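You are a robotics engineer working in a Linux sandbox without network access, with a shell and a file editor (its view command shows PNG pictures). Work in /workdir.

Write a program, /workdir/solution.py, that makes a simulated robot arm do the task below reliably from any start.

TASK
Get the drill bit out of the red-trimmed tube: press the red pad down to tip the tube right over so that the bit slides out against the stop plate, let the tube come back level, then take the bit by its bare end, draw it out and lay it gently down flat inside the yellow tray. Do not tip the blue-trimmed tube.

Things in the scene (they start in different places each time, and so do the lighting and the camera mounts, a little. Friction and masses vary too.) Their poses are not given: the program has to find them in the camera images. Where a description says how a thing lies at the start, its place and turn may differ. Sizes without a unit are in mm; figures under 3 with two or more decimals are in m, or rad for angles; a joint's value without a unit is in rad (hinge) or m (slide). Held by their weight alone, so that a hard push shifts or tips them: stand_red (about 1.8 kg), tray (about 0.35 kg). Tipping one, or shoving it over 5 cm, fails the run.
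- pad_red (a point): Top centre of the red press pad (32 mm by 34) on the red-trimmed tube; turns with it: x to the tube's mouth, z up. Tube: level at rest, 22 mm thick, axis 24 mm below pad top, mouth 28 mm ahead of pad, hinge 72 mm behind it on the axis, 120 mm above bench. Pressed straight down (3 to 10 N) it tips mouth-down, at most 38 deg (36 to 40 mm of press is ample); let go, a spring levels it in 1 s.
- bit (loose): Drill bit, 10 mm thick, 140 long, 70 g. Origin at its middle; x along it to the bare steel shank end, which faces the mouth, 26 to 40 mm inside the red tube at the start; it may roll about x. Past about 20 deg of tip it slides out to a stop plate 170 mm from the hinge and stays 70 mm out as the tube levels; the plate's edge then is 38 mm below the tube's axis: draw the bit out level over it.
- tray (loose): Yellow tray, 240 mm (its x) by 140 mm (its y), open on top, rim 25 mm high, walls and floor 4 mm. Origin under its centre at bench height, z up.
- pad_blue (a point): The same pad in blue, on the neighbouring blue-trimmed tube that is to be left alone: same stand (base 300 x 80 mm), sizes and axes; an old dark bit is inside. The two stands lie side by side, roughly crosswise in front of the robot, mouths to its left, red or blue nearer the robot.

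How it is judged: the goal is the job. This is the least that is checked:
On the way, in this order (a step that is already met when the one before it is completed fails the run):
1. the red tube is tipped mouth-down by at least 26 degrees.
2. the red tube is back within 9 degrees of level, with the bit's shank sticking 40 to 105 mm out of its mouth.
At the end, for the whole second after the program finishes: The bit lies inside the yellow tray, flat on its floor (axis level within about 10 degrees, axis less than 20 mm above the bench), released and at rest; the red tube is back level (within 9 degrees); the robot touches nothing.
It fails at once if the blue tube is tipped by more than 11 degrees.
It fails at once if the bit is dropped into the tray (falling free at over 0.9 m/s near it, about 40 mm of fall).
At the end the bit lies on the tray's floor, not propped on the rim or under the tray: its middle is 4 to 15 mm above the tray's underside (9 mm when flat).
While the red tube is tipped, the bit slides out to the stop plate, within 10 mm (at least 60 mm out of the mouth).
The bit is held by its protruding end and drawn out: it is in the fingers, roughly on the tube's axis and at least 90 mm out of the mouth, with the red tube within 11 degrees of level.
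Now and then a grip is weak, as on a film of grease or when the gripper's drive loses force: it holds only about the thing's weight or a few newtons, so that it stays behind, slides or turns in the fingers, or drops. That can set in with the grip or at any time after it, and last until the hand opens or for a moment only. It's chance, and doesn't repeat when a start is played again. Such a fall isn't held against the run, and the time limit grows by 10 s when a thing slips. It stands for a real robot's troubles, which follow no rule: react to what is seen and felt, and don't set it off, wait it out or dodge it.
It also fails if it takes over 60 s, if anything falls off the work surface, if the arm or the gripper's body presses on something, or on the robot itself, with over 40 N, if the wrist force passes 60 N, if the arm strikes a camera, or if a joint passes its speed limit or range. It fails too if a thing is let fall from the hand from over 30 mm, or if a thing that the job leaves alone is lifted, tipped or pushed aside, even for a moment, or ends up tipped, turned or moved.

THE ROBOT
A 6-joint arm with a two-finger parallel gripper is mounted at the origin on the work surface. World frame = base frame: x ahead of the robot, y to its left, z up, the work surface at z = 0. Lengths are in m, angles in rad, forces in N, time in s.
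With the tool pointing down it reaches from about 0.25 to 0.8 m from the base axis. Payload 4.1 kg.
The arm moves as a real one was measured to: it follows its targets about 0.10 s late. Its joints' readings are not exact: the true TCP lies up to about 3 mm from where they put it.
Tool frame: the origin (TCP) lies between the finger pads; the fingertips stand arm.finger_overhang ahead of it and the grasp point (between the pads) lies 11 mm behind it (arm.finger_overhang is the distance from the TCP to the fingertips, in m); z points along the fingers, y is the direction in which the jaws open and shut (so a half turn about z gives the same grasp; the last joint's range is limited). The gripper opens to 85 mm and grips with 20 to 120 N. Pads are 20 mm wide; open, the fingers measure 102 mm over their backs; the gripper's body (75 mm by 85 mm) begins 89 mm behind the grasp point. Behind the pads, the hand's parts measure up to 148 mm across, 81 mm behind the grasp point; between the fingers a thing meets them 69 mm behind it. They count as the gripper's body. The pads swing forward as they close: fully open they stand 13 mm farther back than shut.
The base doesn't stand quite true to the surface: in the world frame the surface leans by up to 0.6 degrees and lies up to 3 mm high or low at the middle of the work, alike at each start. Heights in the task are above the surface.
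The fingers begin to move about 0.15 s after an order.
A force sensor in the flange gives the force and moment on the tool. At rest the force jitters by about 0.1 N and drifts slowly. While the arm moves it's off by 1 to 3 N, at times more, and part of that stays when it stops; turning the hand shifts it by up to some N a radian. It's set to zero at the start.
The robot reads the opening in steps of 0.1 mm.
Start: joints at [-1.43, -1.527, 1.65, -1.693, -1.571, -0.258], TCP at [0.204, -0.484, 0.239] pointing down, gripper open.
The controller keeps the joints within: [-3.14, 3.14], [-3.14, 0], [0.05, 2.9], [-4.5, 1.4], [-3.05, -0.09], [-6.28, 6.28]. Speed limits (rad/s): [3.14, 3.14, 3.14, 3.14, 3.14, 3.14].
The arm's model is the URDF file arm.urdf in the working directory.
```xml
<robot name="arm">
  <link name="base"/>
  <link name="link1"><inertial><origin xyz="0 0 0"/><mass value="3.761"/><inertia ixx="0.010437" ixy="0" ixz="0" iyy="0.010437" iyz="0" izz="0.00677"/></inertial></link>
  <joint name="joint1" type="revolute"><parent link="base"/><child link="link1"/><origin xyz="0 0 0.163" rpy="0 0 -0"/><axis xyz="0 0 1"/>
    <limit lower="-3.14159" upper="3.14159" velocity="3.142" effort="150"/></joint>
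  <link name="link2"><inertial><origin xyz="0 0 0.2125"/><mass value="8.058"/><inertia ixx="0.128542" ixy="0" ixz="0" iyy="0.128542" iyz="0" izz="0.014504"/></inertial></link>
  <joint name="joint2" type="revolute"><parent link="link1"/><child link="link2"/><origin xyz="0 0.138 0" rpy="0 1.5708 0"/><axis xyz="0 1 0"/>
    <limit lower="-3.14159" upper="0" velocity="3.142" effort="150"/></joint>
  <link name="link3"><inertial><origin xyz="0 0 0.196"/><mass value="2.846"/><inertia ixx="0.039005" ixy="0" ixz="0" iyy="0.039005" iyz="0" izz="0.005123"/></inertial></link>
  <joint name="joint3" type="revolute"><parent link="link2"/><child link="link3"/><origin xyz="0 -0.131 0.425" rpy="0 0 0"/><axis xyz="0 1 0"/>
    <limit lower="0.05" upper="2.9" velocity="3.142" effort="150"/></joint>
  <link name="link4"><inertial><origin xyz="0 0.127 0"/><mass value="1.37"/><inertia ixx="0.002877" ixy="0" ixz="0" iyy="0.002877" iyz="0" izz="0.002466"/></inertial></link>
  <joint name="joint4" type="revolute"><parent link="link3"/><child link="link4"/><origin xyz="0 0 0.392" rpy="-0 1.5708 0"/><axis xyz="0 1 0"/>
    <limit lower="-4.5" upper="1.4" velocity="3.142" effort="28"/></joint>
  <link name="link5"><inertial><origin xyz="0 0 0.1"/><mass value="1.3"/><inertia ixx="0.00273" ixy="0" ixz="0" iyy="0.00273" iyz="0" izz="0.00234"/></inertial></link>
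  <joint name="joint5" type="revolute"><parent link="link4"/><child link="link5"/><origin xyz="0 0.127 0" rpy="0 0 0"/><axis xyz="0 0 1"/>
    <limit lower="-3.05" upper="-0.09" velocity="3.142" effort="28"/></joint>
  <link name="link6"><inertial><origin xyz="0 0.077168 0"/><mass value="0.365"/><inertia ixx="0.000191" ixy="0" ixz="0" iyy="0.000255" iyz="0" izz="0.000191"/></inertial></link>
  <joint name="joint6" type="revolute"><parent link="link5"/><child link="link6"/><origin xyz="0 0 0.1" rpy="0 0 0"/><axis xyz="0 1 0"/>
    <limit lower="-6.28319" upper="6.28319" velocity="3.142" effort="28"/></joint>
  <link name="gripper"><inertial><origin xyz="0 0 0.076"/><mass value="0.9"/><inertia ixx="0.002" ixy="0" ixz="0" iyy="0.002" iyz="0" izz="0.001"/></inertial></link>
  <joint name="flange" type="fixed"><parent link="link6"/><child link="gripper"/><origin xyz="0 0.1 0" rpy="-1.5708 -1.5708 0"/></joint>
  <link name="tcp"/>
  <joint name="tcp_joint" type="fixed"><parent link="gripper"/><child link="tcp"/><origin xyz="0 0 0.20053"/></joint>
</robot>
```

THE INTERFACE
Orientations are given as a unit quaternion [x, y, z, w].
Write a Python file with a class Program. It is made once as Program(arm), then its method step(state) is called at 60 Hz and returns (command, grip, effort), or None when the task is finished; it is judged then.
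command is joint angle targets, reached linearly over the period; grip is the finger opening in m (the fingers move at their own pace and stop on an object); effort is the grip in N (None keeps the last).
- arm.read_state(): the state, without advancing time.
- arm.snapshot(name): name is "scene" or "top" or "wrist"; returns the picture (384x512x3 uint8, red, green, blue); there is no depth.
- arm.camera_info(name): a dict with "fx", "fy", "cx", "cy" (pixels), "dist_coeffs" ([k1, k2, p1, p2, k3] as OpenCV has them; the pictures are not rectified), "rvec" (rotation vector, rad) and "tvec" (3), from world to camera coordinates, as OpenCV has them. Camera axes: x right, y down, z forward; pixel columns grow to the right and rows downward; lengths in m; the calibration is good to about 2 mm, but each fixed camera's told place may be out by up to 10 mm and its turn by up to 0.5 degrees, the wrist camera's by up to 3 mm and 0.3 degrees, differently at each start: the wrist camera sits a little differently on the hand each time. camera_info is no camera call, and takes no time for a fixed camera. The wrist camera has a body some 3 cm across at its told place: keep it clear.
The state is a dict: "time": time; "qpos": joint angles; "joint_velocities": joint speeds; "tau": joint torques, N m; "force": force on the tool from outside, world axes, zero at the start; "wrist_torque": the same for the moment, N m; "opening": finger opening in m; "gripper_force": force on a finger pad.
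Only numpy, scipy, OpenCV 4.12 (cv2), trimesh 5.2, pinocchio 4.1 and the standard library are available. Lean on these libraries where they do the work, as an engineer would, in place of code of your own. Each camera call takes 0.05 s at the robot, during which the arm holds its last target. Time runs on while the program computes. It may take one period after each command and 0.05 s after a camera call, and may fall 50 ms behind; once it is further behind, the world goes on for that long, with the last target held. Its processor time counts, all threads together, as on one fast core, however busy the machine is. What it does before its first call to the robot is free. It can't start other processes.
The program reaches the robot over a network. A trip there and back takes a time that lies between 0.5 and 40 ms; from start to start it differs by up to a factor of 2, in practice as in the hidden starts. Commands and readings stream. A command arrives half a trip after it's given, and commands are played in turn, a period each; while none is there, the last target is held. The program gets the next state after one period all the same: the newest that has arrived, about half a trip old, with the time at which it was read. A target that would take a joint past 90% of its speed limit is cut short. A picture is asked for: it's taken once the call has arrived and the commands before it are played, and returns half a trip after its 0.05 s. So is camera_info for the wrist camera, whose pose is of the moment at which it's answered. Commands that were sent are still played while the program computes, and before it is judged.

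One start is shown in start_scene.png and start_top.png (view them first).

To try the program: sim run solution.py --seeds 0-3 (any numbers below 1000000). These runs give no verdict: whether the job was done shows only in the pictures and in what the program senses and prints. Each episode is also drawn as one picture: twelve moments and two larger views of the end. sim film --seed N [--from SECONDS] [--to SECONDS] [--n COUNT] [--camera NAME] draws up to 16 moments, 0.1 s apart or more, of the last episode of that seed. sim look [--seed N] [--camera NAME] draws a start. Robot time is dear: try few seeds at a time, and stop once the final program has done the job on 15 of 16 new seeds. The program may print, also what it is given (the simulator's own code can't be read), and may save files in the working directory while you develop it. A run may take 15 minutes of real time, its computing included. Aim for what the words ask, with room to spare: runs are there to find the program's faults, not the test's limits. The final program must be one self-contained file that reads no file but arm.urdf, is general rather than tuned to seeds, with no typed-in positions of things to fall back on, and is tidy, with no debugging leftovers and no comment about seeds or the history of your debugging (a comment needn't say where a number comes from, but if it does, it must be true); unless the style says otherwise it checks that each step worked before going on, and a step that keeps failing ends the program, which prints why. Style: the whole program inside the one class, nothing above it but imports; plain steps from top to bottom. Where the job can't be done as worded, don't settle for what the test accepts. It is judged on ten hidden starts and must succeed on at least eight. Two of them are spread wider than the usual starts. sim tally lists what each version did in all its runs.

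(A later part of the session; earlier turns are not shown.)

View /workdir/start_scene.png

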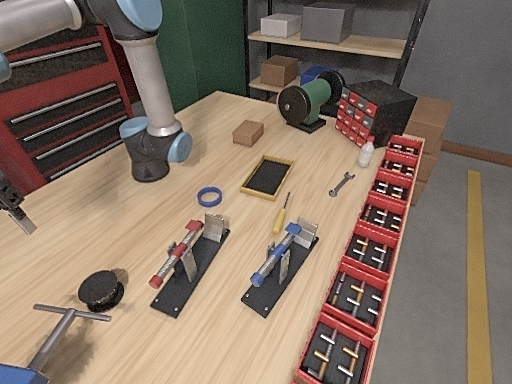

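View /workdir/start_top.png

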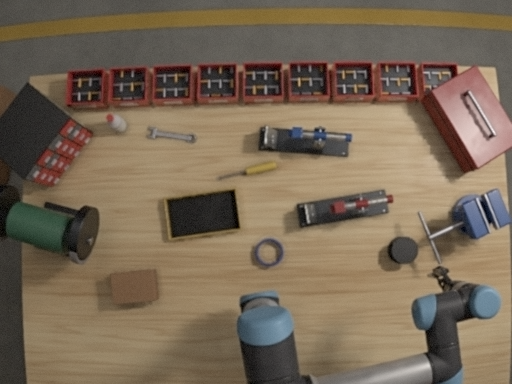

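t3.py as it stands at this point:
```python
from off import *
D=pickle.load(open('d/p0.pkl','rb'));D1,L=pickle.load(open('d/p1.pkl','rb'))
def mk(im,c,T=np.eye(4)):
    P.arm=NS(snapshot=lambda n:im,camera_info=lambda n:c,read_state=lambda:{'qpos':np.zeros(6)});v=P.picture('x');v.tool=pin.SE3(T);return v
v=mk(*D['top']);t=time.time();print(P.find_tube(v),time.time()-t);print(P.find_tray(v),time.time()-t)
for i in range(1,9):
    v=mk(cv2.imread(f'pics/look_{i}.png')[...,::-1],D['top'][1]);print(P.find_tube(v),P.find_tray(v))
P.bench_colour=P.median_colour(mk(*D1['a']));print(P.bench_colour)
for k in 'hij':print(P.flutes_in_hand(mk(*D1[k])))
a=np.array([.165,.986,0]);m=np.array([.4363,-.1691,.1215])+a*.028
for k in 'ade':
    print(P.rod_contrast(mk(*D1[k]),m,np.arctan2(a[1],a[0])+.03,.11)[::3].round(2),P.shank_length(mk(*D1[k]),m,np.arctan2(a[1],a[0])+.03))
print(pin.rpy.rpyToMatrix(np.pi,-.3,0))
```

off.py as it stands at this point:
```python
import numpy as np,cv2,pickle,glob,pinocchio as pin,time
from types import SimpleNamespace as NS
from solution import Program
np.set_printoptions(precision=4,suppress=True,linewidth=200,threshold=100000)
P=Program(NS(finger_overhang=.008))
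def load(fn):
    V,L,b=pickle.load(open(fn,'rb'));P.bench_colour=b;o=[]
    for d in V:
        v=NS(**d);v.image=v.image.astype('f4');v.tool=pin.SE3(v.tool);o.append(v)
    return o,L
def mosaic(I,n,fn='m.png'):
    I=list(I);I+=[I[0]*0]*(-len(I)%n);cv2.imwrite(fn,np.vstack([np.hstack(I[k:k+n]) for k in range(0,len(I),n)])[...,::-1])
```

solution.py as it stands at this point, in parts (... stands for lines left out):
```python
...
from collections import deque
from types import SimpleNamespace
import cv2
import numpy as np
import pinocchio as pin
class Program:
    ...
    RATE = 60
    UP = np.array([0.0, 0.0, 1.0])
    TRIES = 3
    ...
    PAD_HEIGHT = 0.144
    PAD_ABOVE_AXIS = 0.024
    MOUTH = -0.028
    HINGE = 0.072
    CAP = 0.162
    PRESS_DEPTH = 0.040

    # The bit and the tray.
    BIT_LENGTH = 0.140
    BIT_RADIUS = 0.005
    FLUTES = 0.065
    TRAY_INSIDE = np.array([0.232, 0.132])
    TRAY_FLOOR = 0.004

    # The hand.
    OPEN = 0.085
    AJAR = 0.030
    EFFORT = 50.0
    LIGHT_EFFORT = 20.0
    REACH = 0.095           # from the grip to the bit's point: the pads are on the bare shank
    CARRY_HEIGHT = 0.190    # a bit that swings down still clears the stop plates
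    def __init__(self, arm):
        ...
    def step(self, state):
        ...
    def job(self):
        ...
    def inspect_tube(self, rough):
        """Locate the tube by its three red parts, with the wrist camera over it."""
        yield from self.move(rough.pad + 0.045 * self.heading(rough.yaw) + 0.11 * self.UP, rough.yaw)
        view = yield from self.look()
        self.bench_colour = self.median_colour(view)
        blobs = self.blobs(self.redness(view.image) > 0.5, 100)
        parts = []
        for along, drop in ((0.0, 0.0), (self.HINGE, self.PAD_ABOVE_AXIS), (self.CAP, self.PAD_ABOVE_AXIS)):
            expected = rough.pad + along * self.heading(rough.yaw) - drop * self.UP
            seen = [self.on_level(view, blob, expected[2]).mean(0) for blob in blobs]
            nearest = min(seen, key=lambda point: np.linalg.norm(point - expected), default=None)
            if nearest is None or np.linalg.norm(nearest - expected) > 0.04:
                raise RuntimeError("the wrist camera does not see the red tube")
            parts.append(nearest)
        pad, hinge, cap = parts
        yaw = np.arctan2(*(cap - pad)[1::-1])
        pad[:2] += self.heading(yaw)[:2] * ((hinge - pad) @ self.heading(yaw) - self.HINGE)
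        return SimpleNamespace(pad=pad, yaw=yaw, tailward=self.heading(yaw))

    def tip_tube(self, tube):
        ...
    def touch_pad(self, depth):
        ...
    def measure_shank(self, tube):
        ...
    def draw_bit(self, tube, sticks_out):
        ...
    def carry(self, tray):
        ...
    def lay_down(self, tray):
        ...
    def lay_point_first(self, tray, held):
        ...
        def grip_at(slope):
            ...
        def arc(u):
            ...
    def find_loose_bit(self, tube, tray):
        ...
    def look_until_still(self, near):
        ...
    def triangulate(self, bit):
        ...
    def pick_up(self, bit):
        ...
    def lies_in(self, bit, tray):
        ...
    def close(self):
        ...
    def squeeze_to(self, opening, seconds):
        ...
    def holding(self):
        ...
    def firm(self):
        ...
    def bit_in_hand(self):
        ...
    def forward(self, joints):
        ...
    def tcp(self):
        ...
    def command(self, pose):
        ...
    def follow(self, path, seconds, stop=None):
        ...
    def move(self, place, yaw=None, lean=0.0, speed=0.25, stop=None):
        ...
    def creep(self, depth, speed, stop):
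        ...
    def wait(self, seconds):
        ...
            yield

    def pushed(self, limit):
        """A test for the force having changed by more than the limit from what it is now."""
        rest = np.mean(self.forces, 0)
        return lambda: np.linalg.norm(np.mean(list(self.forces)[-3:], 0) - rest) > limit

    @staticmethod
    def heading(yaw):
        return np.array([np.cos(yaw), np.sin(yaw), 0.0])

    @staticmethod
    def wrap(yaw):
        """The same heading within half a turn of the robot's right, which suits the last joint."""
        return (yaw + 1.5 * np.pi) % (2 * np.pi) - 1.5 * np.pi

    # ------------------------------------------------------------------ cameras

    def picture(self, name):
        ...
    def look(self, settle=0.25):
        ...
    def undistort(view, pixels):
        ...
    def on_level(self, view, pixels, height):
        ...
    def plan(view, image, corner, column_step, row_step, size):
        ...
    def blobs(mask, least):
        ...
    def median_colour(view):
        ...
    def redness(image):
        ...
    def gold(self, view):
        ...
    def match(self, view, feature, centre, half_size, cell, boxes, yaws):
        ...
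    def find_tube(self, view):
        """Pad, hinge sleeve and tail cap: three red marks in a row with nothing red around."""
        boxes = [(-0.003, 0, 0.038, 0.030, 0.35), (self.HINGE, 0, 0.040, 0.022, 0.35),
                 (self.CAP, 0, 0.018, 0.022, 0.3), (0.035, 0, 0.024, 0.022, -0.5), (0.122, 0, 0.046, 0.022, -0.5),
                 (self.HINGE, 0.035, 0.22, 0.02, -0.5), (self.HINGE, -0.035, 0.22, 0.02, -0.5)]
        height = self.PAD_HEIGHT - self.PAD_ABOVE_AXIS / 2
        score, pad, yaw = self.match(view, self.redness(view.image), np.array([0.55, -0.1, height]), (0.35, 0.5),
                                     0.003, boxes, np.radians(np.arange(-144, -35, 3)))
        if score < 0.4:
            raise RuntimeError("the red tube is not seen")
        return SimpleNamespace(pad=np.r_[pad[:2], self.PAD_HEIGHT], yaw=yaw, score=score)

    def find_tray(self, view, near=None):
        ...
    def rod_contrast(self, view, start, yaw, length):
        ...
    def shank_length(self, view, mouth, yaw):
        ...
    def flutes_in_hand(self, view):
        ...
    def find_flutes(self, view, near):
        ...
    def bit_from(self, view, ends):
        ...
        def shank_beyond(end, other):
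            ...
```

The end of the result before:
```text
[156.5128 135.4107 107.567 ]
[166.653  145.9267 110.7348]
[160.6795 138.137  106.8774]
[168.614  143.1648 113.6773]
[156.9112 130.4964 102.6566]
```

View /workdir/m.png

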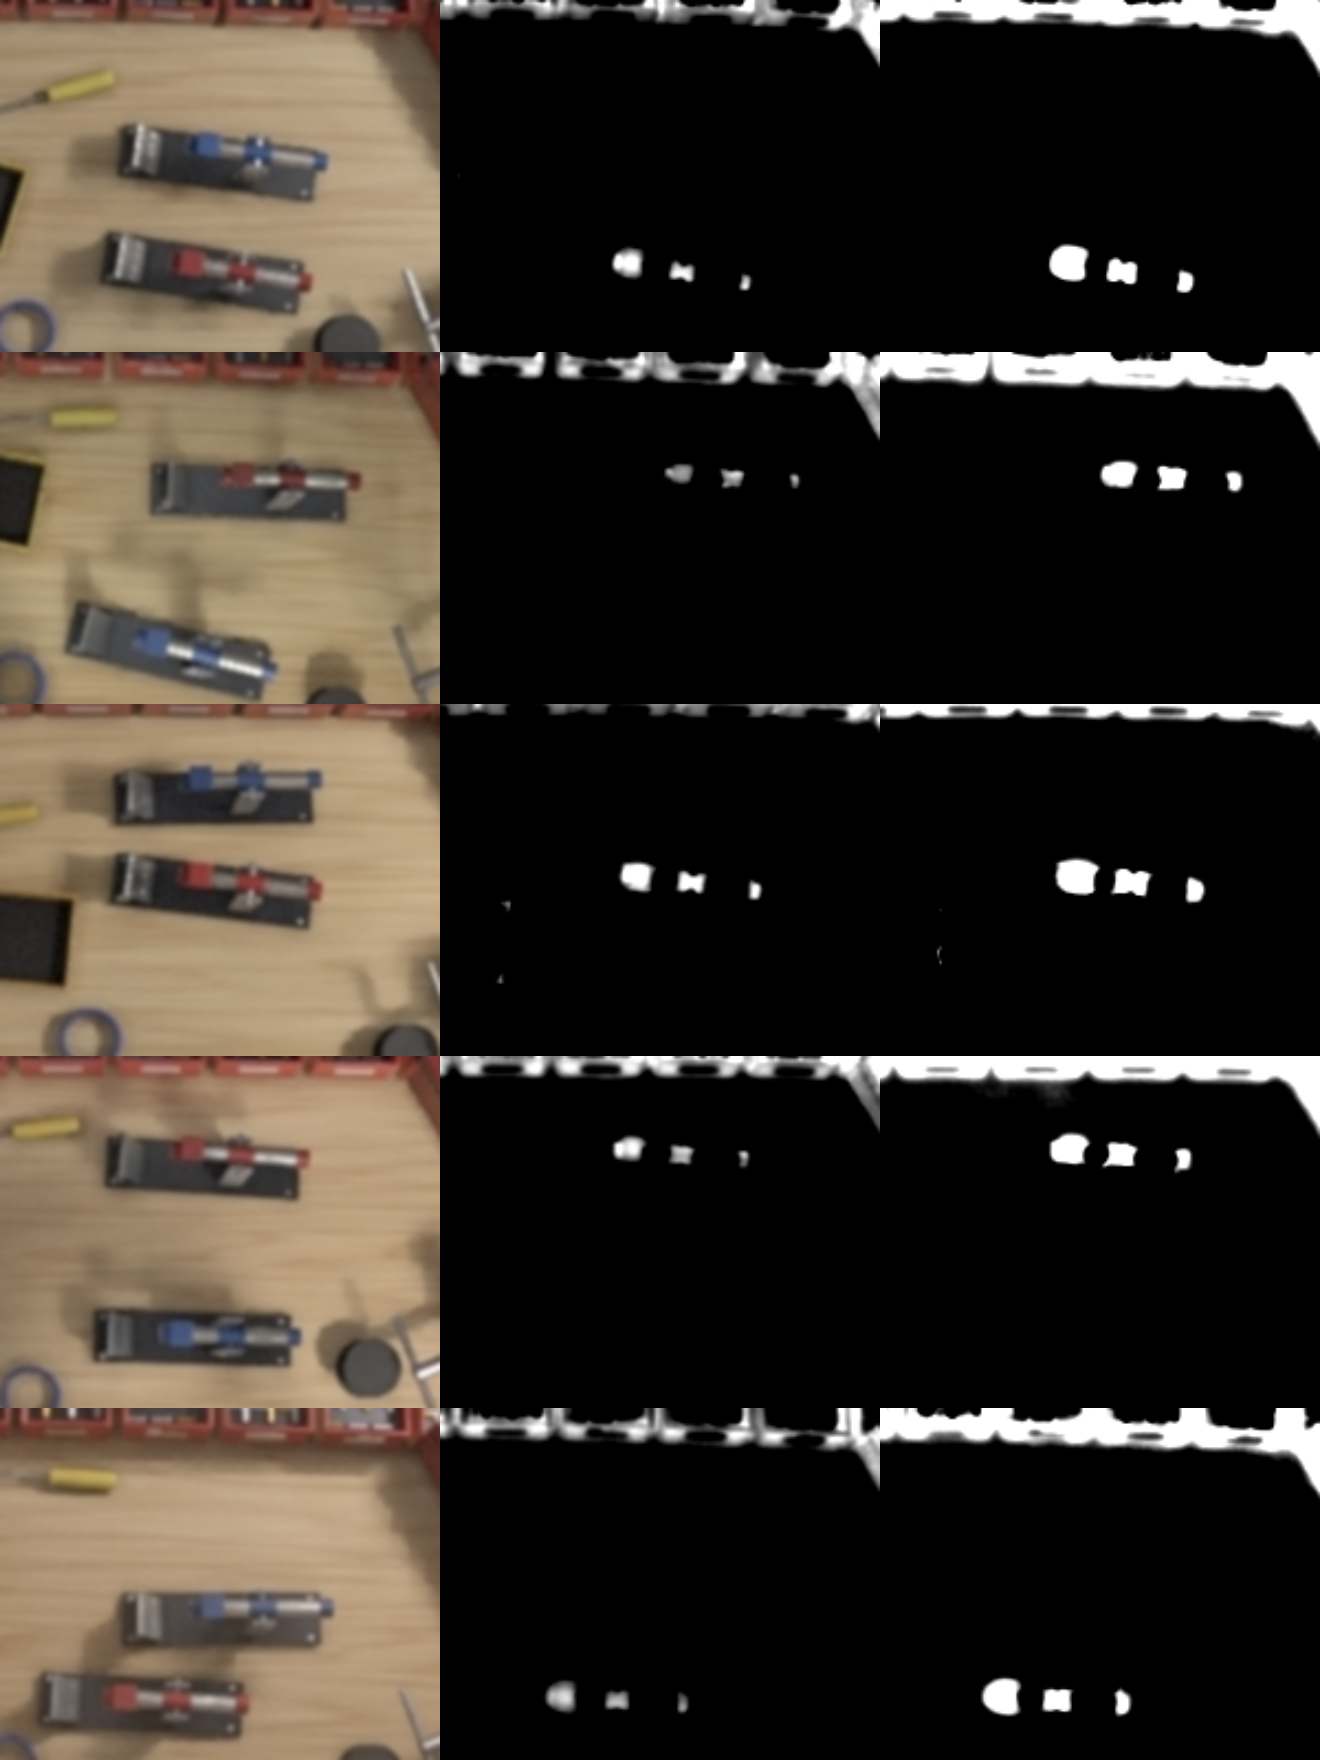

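```bash
cd /workdir; python - <<'E'
s=open('solution.py').read()
a=s.index("    @staticmethod\n    def redness"); b=s.index("    def gold")
s=s[:a]+'''    def redness(self, view):
        """About 0 on the bench and over 0.3 on the red trim, whatever the light."""
        red, green, blue = cv2.split(np.log(view.image / self.median_colour(view)))
        return red - green - np.maximum(green - blue, 0)

'''+s[b:]
s=s.replace("self.blobs(self.redness(view.image) > 0.5, 100)","self.blobs(self.redness(view) > 0.3, 100)")
s=s.replace('''        score, pad, yaw = self.match(view, self.redness(view.image), np.array([0.55, -0.1, height]), (0.35, 0.5),
                                     0.003, boxes, np.radians(np.arange(-144, -35, 3)))''','''        red = np.clip((self.redness(view) - 0.05) / 0.15, 0, 1)
        score, pad, yaw = self.match(view, red, np.array([0.55, -0.1, height]), (0.4, 0.5), 0.003,
                                     boxes, np.radians(np.arange(-144, -35, 3)))''')
open('solution.py','w').write(s)
E
python t3.py | head -10
cat > go.sh <<'E'
cat solution.py devtail.py $2 > dev.py; sim run dev.py --seeds $1
E
sh go.sh 1-3
```

```text
namespace(pad=array([ 0.438, -0.171,  0.144]), yaw=np.float64(-1.7278759594743862), score=0.9753639101982117) 0.14650225639343262
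namespace(centre=array([0.552, 0.198, 0.   ]), yaw=np.float64(1.2566370614359172), score=1.1483765840530396) 0.29422545433044434
namespace(pad=array([ 0.438, -0.171,  0.144]), yaw=np.float64(-1.7278759594743862), score=0.9758841395378113) namespace(centre=array([0.552, 0.198, 0.   ]), yaw=np.float64(1.2566370614359172), score=1.1468830108642578)
namespace(pad=array([ 0.636, -0.243,  0.144]), yaw=np.float64(-1.6231562043547265), score=0.9313705563545227) namespace(centre=array([0.632, 0.162, 0.   ]), yaw=np.float64(1.361356816555577), score=1.1847772598266602)
namespace(pad=array([ 0.564, -0.183,  0.144]), yaw=np.float64(-1.6755160819145565), score=0.9860283136367798) namespace(centre=array([0.488, 0.114, 0.   ]), yaw=np.float64(1.4660765716752369), score=1.0525342226028442)
namespace(pad=array([ 0.609, -0.171,  0.144]), yaw=np.float64(-1.5707963267948966), score=0.9798938035964966) namespace(centre=array([0.608, 0.21 , 0.   ]), yaw=np.float64(1.2566370614359172), score=1.0826972723007202)
namespace(pad=array([ 0.396, -0.102,  0.144]), yaw=np.float64(-1.6755160819145565), score=0.9721311926841736) namespace(centre=array([0.472, 0.222, 0.   ]), yaw=np.float64(1.7278759594743862), score=1.0552706718444824)
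namespace(pad=array([ 0.675, -0.171,  0.144]), yaw=np.float64(-1.6231562043547265), score=0.9498353004455566) namespace(centre=array([0.524, 0.27 , 0.   ]), yaw=np.float64(1.6231562043547265), score=1.208509087562561)
namespace(pad=array([ 0.402, -0.078,  0.144]), yaw=np.float64(-1.6231562043547265), score=0.9403514862060547) namespace(centre=array([0.56 , 0.374, 0.   ]), yaw=np.float64(1.6231562043547265), score=1.1371122598648071)
namespace(pad=array([ 0.543, -0.192,  0.144]), yaw=np.float64(-1.6755160819145565), score=0.9752752184867859) namespace(centre=array([0.56 , 0.322, 0.   ]), yaw=np.float64(1.361356816555577), score=1.1311489343643188)
seed 1: ran (25.57 s, 0.37 s of it while the program computed)
  peaks (forces smoothed over 0.04 s; joint_speed as a share of its limit): {'wrist_N': 12.86, 'joint_speed': 0.41}
  printed:
    0.0 find_tube pad=[0.636, -0.24, 0.144] yaw=-1.6232 score=0.9193
    0.0 find_tray centre=[0.624, 0.158, 0.0] yaw=1.3614 score=1.1543
    2.5 inspect_tube pad=[0.6446, -0.2529, 0.144] yaw=-1.5488 
    4.4 touch_pad [0.6446, -0.2529, 0.15] 
    8.7 touch_pad [0.6446, -0.2529, 0.15] 
    9.7 shank_length 0.065
    11.4 close None open=0.0048 gf=51 dF=[-0.2  0.3  0.7]
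    12.2 flutes_in_hand [0.028, 0.053]
    13.2 draw_bit True open=0.0048 gf=50 dF=[-0.2  0.1 -0.7]
    15.4 carry True open=0.0048 gf=50 dF=[-0.8  0.  -0.5]
    15.8 flutes_in_hand [0.029, 0.09]
    15.8 bit_in_hand reach=0.094 droop=0.22 
    16.6 flutes_in_hand [0.028, 0.09]
    16.6 bit_in_hand reach=0.092 droop=0.14 
    17.2 flutes_in_hand [0.028, 0.09]
    17.2 bit_in_hand reach=0.092 droop=0.14 
    19.8 lay_down None z=0.0134
    21.3 find_flutes None
    21.3 find_tray centre=[0.6386, 0.1451, 0.0] yaw=1.3963 score=1.1721
    22.3 find_flutes None
    24.2 find_flutes None
    Stopped: the bit is nowhere to be seen
    d/run004_3004.pkl
seed 2: ran (22.29 s, 0.37 s of it while the program computed)
  peaks (forces smoothed over 0.04 s; joint_speed as a share of its limit): {'wrist_N': 12.59, 'joint_speed': 0.46}
  printed:
    0.0 find_tube pad=[0.555, -0.153, 0.144] yaw=-1.6755 score=0.9806
    0.0 find_tray centre=[0.484, 0.142, 0.0] yaw=1.4661 score=1.0463
    2.4 inspect_tube pad=[0.5535, -0.1535, 0.144] yaw=-1.6838 
    4.2 touch_pad [0.5535, -0.1535, 0.1512] 
    8.6 touch_pad [0.5535, -0.1535, 0.1512] 
    9.5 shank_length 0.069
    11.2 close None open=0.0048 gf=51 dF=[-0.   0.3  1. ]
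    12.0 flutes_in_hand [0.031, 0.054]
    13.0 draw_bit True open=0.0048 gf=51 dF=[ 0.   0.4 -0.9]
    14.7 carry True open=0.0048 gf=51 dF=[-0.4  0.8 -0.3]
    15.1 flutes_in_hand [0.031, 0.092]
    15.1 bit_in_hand reach=0.096 droop=0.22 
    15.9 flutes_in_hand [0.031, 0.092]
    15.9 bit_in_hand reach=0.096 droop=0.22 
    16.5 flutes_in_hand [0.031, 0.092]
    16.5 bit_in_hand reach=0.096 droop=0.22 
    18.9 lay_down None z=0.0150
    20.9 find_tray centre=[0.4805, 0.1395, 0.0] yaw=1.4835 score=1.1663
    20.9 bit_from point=[0.4752, 0.0734, 0.009] axis=[-0.1173, -0.9931, 0.0]
    20.9 find_loose_bit point=[0.4752, 0.0734, 0.009] axis=[-0.1173, -0.9931, 0.0] 
    Done: the bit lies in the tray.
    d/run002_8192.pkl
seed 3: ran (22.87 s, 0.36 s of it while the program computed)
  peaks (forces smoothed over 0.04 s; joint_speed as a share of its limit): {'wrist_N': 12.19, 'joint_speed': 0.41}
  printed:
    0.0 find_tube pad=[0.591, -0.18, 0.144] yaw=-1.5708 score=0.9807
    0.0 find_tray centre=[0.584, 0.202, 0.0] yaw=1.2566 score=1.0947
    2.4 inspect_tube pad=[0.5943, -0.171, 0.144] yaw=-1.5384 
    4.3 touch_pad [0.5943, -0.171, 0.1508] 
    8.7 touch_pad [0.5943, -0.171, 0.1508] 
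    9.6 shank_length 0.068
    11.3 close None open=0.0048 gf=51 dF=[-0.   0.6  1.4]
    12.1 flutes_in_hand [0.03, 0.054]
    13.1 draw_bit True open=0.0048 gf=51 dF=[ 0.2  0.6 -1.5]
    15.2 carry True open=0.0048 gf=51 dF=[-0.3 -0.7  0.2]
    15.6 flutes_in_hand [0.03, 0.092]
    15.6 bit_in_hand reach=0.094 droop=0.14 
    16.4 flutes_in_hand [0.031, 0.092]
    16.4 bit_in_hand reach=0.096 droop=0.22 
    17.0 flutes_in_hand [0.03, 0.092]
    17.0 bit_in_hand reach=0.094 droop=0.14 
    19.5 lay_down None z=0.0140
    21.4 find_tray centre=[0.5893, 0.215, 0.0] yaw=1.2915 score=1.2053
    21.4 bit_from point=[0.5679, 0.1465, 0.009] axis=[-0.3205, -0.9472, 0.0]
    21.4 find_loose_bit point=[0.5679, 0.1465, 0.009] axis=[-0.3205, -0.9472, 0.0] 
    Done: the bit lies in the tray.
    d/run003_2946.pkl
seed 1 drawn, picture: /workdir/pics/film_5_1.png
seed 2 drawn, picture: /workdir/pics/film_5_2.png
seed 3 drawn, picture: /workdir/pics/film_5_3.png
3 run
```

```bash
cd /workdir; cat > show.py <<'E'
import sys
from off import *
O=[]
for fn in sys.argv[2:]:
    V,L=load(glob.glob(f'd/run{int(fn):03d}*')[0])
    for i in (range(1,len(V)) if sys.argv[1]=='all' else eval(sys.argv[1])):
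        if i>=len(V): continue
        v=V[i];im=v.image.astype('u1').copy()
        cv2.drawContours(im,cv2.findContours(P.gold(v),cv2.RETR_LIST,cv2.CHAIN_APPROX_NONE)[0],-1,(0,255,0),1)
        cv2.putText(im,f'{fn}/{i} {v.t:.1f} {v.phase}',(5,15),0,.5,(255,0,255),1);O.append(im)
mosaic(O,4)
E
python show.py '[1,2,4,7]' 4 2 3
```

View /workdir/m.png

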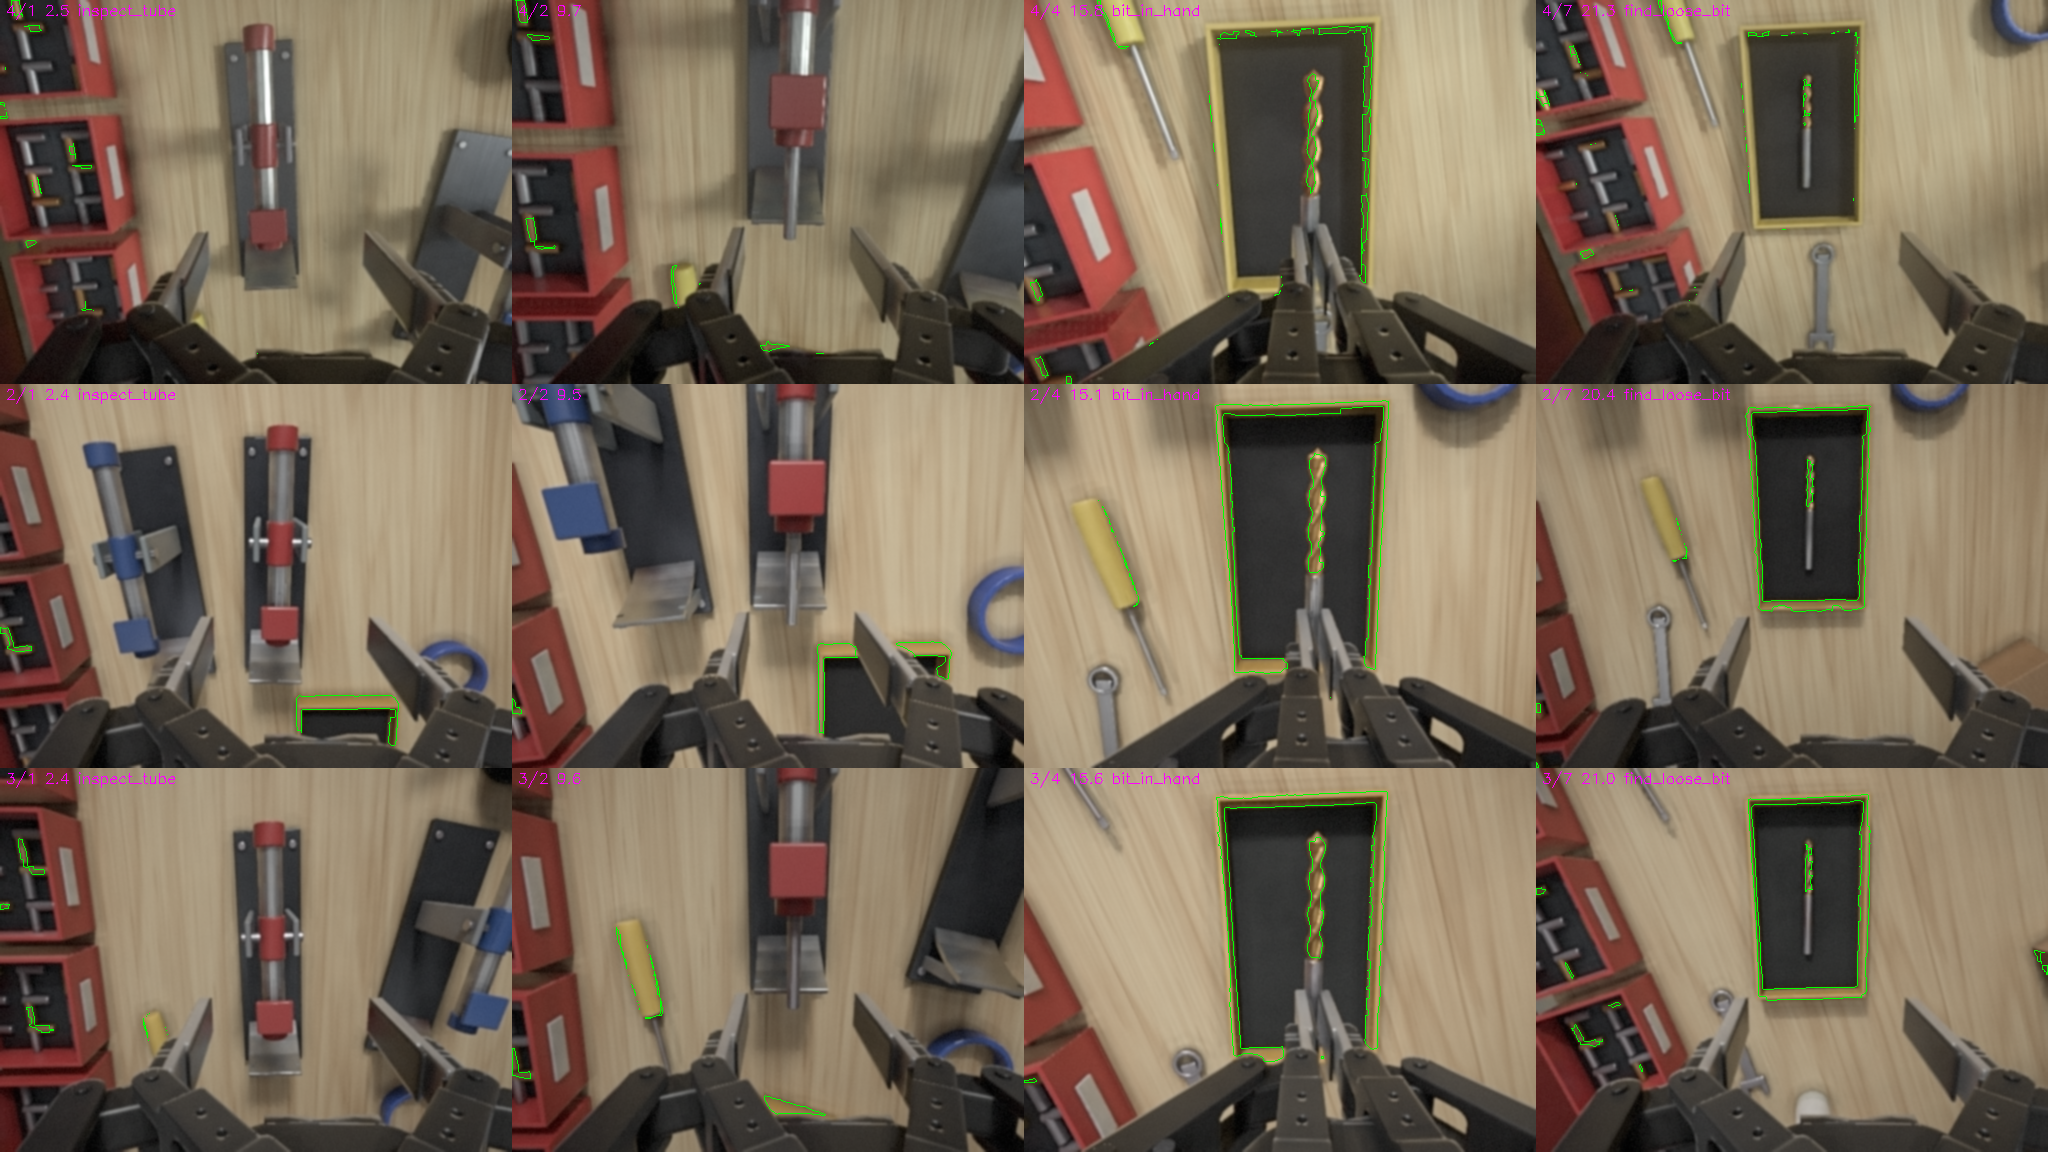

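```bash
cd /workdir; cat > mkf.sh <<'E'
# phase delay duration opening
cat > f.py <<F
def fault(s,r):
    st=s.__dict__.setdefault('fs',{'t':None,'over':False})
    t=s.state['time']
    if st['t'] is None and s.phase=='$1' and t-s.t0>$2: st['t']=t; print(f'{t:.1f} FAULT')
    if st['t'] is not None and not st['over']:
        if t-st['t']>$3 or (r[1]>0.02 and t-st['t']>.8): st['over']=True
        else: return r[0],max(r[1],$4),r[2]
    return r
Program.FAULT=fault
F
E
sed -i 's/FLUTES = 0.065/FLUTES = 0.063/' solution.py
sh mkf.sh draw_bit 2.9 1.0 0.0104; sh go.sh 4 f.py; sh mkf.sh carry 1.3 0.5 0.012; sh go.sh 5 f.py;  sh mkf.sh carry 0.9 30 0.0099; sh go.sh 6 f.py
```

```text
seed 4: ran (23.41 s, 0.38 s of it while the program computed)
  peaks (forces smoothed over 0.04 s; joint_speed as a share of its limit): {'wrist_N': 12.42, 'joint_speed': 0.51}
  printed:
    0.0 find_tube pad=[0.405, -0.108, 0.144] yaw=-1.7279 score=0.9659
    0.0 find_tray centre=[0.492, 0.214, 0.0] yaw=1.6755 score=1.0531
    2.2 inspect_tube pad=[0.4118, -0.1126, 0.144] yaw=-1.6793 
    3.9 touch_pad [0.4118, -0.1126, 0.1527] 
    8.2 touch_pad [0.4118, -0.1126, 0.1527] 
    9.2 shank_length 0.067
    10.9 close None open=0.0048 gf=51 dF=[-0.1  1.   1.1]
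    11.7 flutes_in_hand [0.03, 0.053]
    12.7 draw_bit True open=0.0048 gf=51 dF=[-0.1  0.6 -0.8]
    14.5 carry True open=0.0048 gf=51 dF=[ 0.4 -0.6 -0.1]
    14.9 flutes_in_hand [0.03, 0.09]
    14.9 bit_in_hand reach=0.092 droop=0.14 
    15.7 flutes_in_hand [0.03, 0.09]
    15.7 bit_in_hand reach=0.092 droop=0.14 
    16.3 flutes_in_hand [0.03, 0.09]
    16.3 bit_in_hand reach=0.092 droop=0.14 
    18.8 lay_down None z=0.0147
    20.2 find_flutes None
    20.2 find_tray centre=[0.5008, 0.2134, 0.0] yaw=1.7104 score=1.1754
    21.1 find_flutes None
    22.0 find_flutes None
    Stopped: the bit is nowhere to be seen
    d/run005_3667.pkl
seed 4 drawn, picture: /workdir/pics/film_6_4.png
1 run
seed 5: ran (34.89 s, 0.44 s of it while the program computed)
  peaks (forces smoothed over 0.04 s; joint_speed as a share of its limit): {'wrist_N': 20.88, 'joint_speed': 0.41}
  printed:
    0.0 find_tube pad=[0.669, -0.186, 0.144] yaw=-1.6755 score=0.9434
    0.0 find_tray centre=[0.52, 0.262, 0.0] yaw=1.5708 score=1.2205
    2.7 inspect_tube pad=[0.6713, -0.1866, 0.144] yaw=-1.6251 
    4.6 touch_pad [0.6713, -0.1866, 0.15] 
    8.9 touch_pad [0.6713, -0.1866, 0.15] 
    9.9 shank_length 0.067
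    11.6 close None open=0.0048 gf=51 dF=[0.1 0.1 1.4]
    12.4 flutes_in_hand [0.03, 0.054]
    13.4 draw_bit True open=0.0048 gf=50 dF=[ 0.   0.2 -1.2]
    14.7 FAULT
    16.0 carry False open=0.0000 gf=0 dF=[-0.7 -0.4  1. ]
    17.0 find_flutes None
    17.0 find_tray centre=[0.5223, 0.2634, 0.0] yaw=1.6057 score=1.3032
    18.6 bit_from point=[0.5763, 0.0217, 0.009] axis=[-0.2216, -0.9751, 0.0]
    20.3 bit_from point=[0.5746, 0.0216, 0.0026] axis=[-0.2302, -0.9728, 0.0247]
    20.3 triangulate point=[0.5746, 0.0216, 0.0026] axis=[-0.2302, -0.9728, 0.0247] 
    20.3 find_loose_bit point=[0.5746, 0.0216, 0.0026] axis=[-0.2302, -0.9728, 0.0247] 
    The bit is not in the tray: picking it up.
    24.7 close None open=0.0047 gf=51 dF=[  4.5   0.7 -11.2]
    27.3 carry True open=0.0047 gf=50 dF=[ 0.1  1.2 -3.1]
    27.7 flutes_in_hand [0.034, 0.094]
    27.7 bit_in_hand reach=0.096 droop=0.12 
    28.5 flutes_in_hand [0.034, 0.094]
    28.5 bit_in_hand reach=0.096 droop=0.12 
    29.1 flutes_in_hand [0.034, 0.094]
    29.1 bit_in_hand reach=0.096 droop=0.12 
    31.5 lay_down None z=0.0148
    33.5 find_tray centre=[0.5223, 0.2634, 0.0] yaw=1.6057 score=1.2745
    33.5 bit_from point=[0.5254, 0.1931, 0.009] axis=[0.0361, -0.9993, 0.0]
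    33.5 find_loose_bit point=[0.5254, 0.1931, 0.009] axis=[0.0361, -0.9993, 0.0] 
    Done: the bit lies in the tray.
    d/run006_2445.pkl
seed 5 drawn, picture: /workdir/pics/film_7_5.png
1 run
seed 6: ran (27.57 s, 0.38 s of it while the program computed)
  peaks (forces smoothed over 0.04 s; joint_speed as a share of its limit): {'wrist_N': 12.63, 'joint_speed': 0.83}
  printed:
    0.0 find_tube pad=[0.417, -0.09, 0.144] yaw=-1.6232 score=0.9546
    0.0 find_tray centre=[0.572, 0.35, 0.0] yaw=1.6755 score=1.0932
    2.2 inspect_tube pad=[0.4157, -0.0854, 0.144] yaw=-1.5905 
    4.0 touch_pad [0.4157, -0.0854, 0.1528] 
    8.3 touch_pad [0.4157, -0.0854, 0.1528] 
    9.3 shank_length 0.076
    10.9 close None open=0.0048 gf=51 dF=[ 0.4 -0.1  1.7]
    11.7 flutes_in_hand [0.038, 0.059]
    12.6 draw_bit True open=0.0048 gf=51 dF=[ 0.3  0.5 -0.4]
    13.5 FAULT
    15.1 carry True open=0.0099 gf=0 dF=[-0.5  0.1  0.7]
    15.6 flutes_in_hand [0.108, 0.113]
    15.6 bit_in_hand reach=0.14 droop=-0.06 
    16.8 flutes_in_hand None
    16.8 bit_in_hand reach=0.095 droop=1.5708 
    The bit has turned in the fingers: laying it down point first.
    17.7 flutes_in_hand [0.068, 0.072]
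    17.7 bit_in_hand reach=0.14 droop=0.9 
    23.6 lay_down None z=0.0134
    25.5 find_tray centre=[0.5767, 0.3586, 0.0] yaw=1.6581 score=1.2778
    25.5 bit_from point=[0.899, 0.5887, 0.009] axis=[0.5267, -0.8501, 0.0]
    Stopped: the place [0.664 0.515 0.232] is out of reach
    d/run007_9450.pkl
seed 6 drawn, picture: /workdir/pics/film_8_6.png
1 run
```

```bash
cd /workdir; python show.py '[2,3,4,5,6,7,8,9]' 6 7;sim film --seed 6 --from 13.2 --to 16 --n 12
```

View /workdir/m.png

```text
picture: /workdir/pics/part_0_6.png
```

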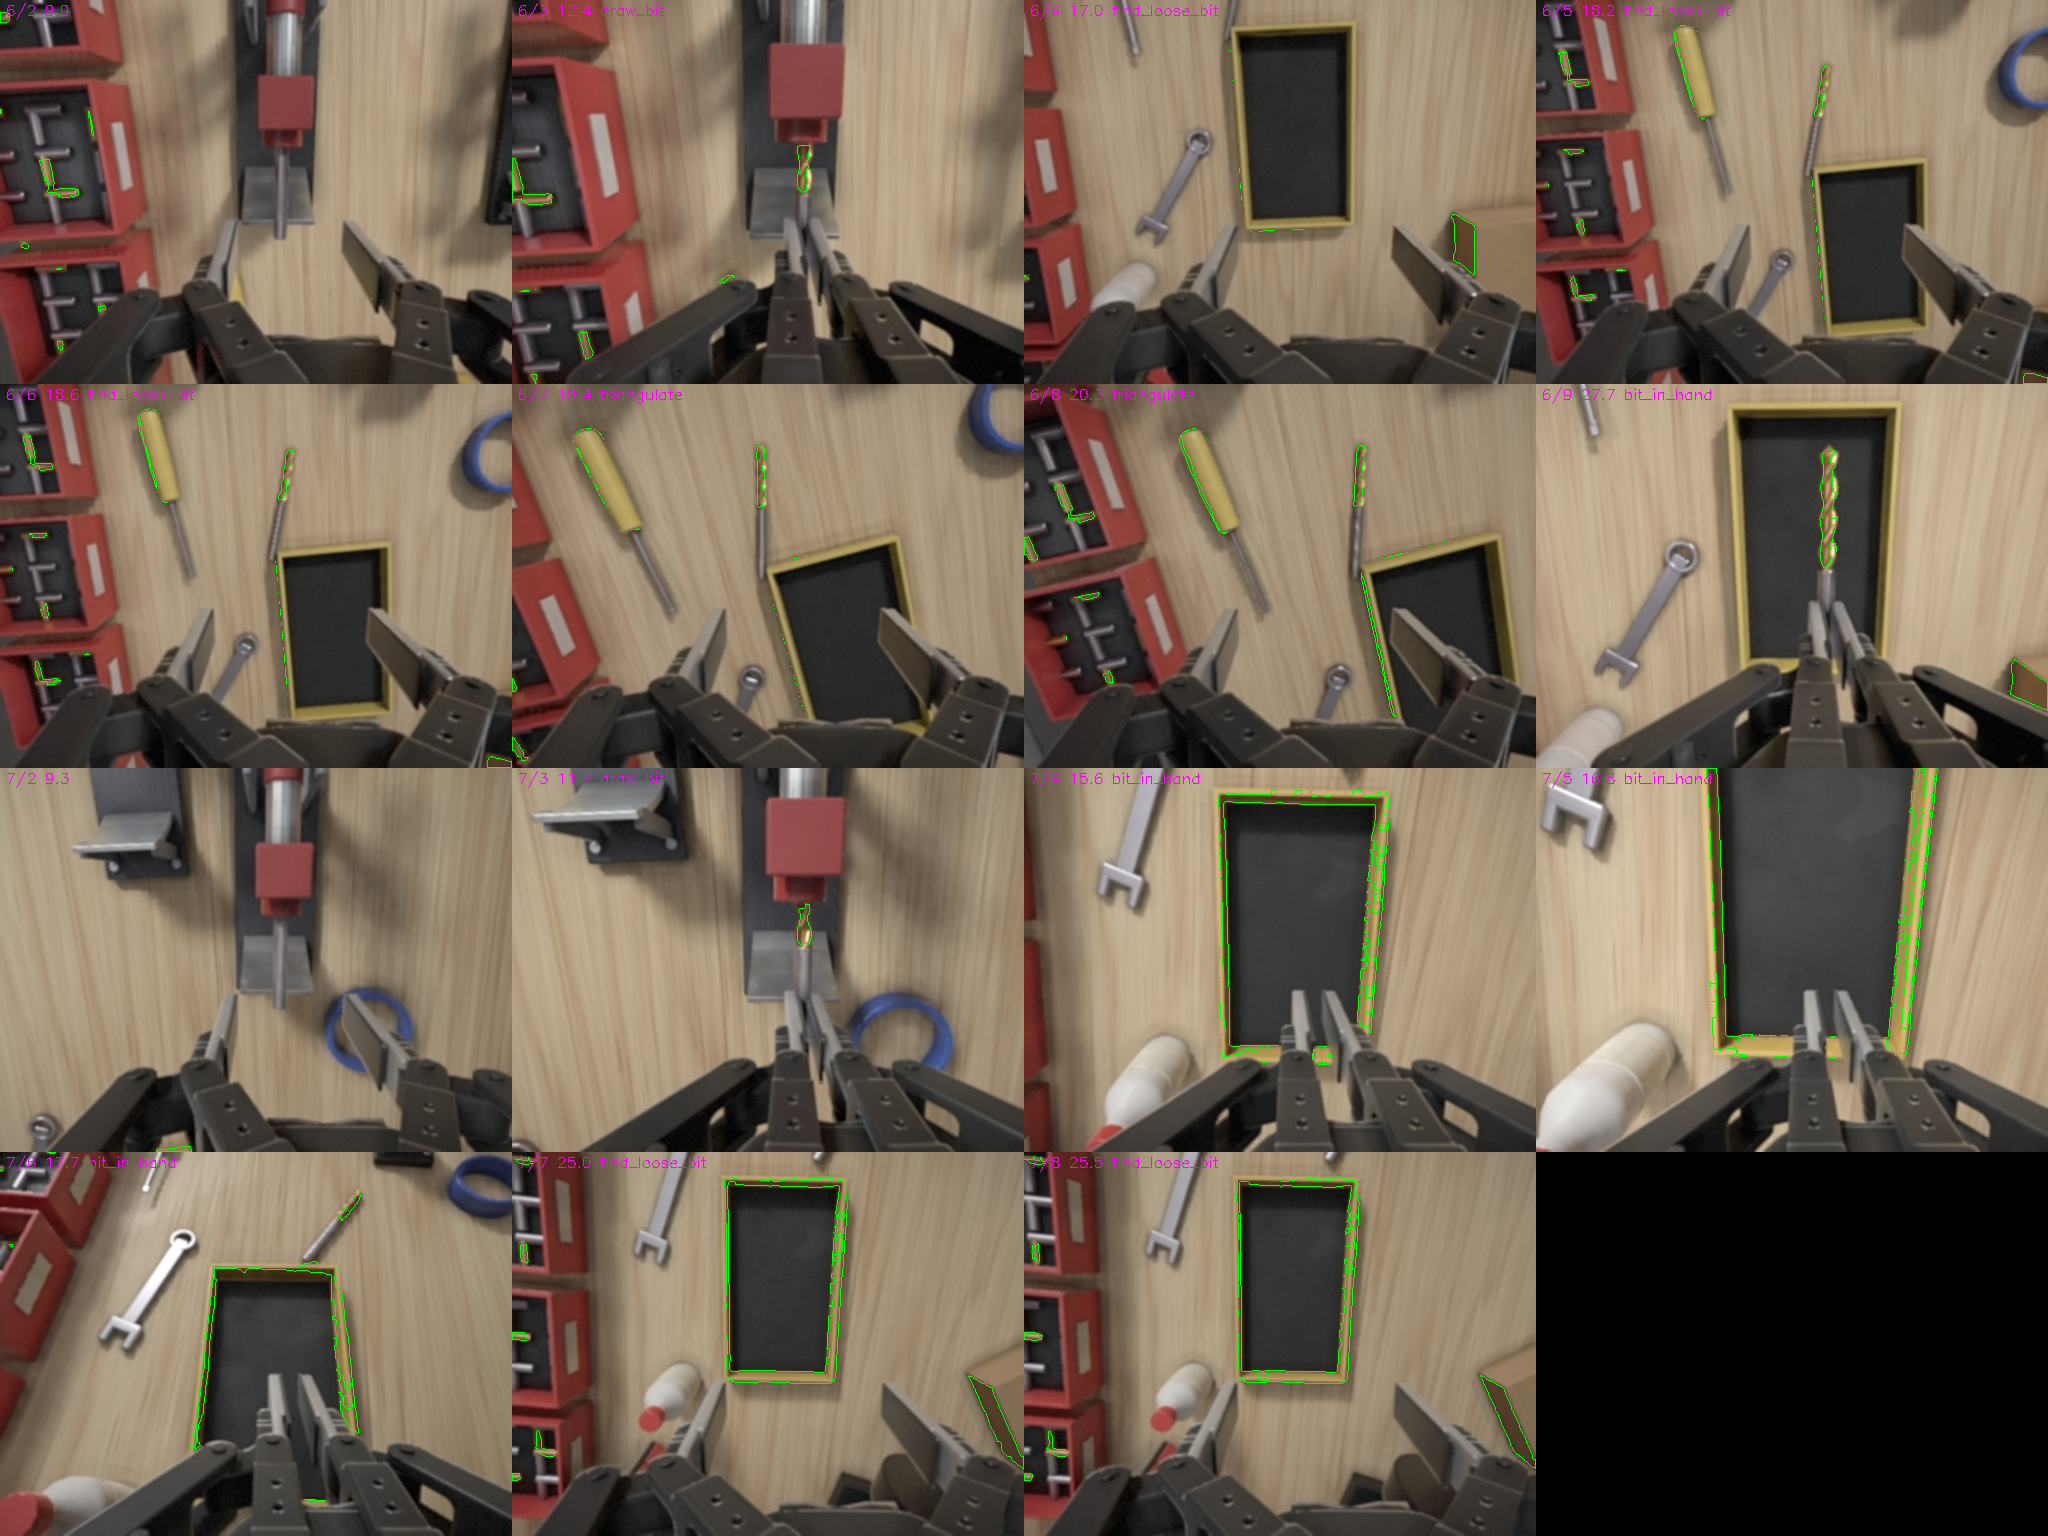

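```bash
cd /workdir; cat > t5.py <<'E'
from off import *
O=[]
for fn,i,(x,y) in [(2,7,(274,125)),(3,7,(272,125)),(4,7,(271,125)),(5,7,(272,125)),(6,5,(290,115)),(6,7,(250,120)),(7,6,(335,70))]:
    V,L=load(glob.glob(f'd/run{int(fn):03d}*')[0]);v=V[i]
    f=np.log((v.image+10)/(P.bench_colour+10));r,g,b=cv2.split(f)
    c=lambda a:cv2.resize(a[max(y-70,0):max(y-70,0)+140,x-60:x+30],None,fx=3,fy=3,interpolation=cv2.INTER_NEAREST)
    J=lambda a,lo,hi:cv2.applyColorMap(np.clip((a-lo)/(hi-lo)*255,0,255).astype('u1'),cv2.COLORMAP_JET)[...,::-1]
    O.append(np.vstack([c(v.image.astype('u1')),c(J(g-b,-.5,.5)),c(J(r-g,-.25,.25))]))
mosaic(O,7)
E
python t5.py
```

View /workdir/m.png

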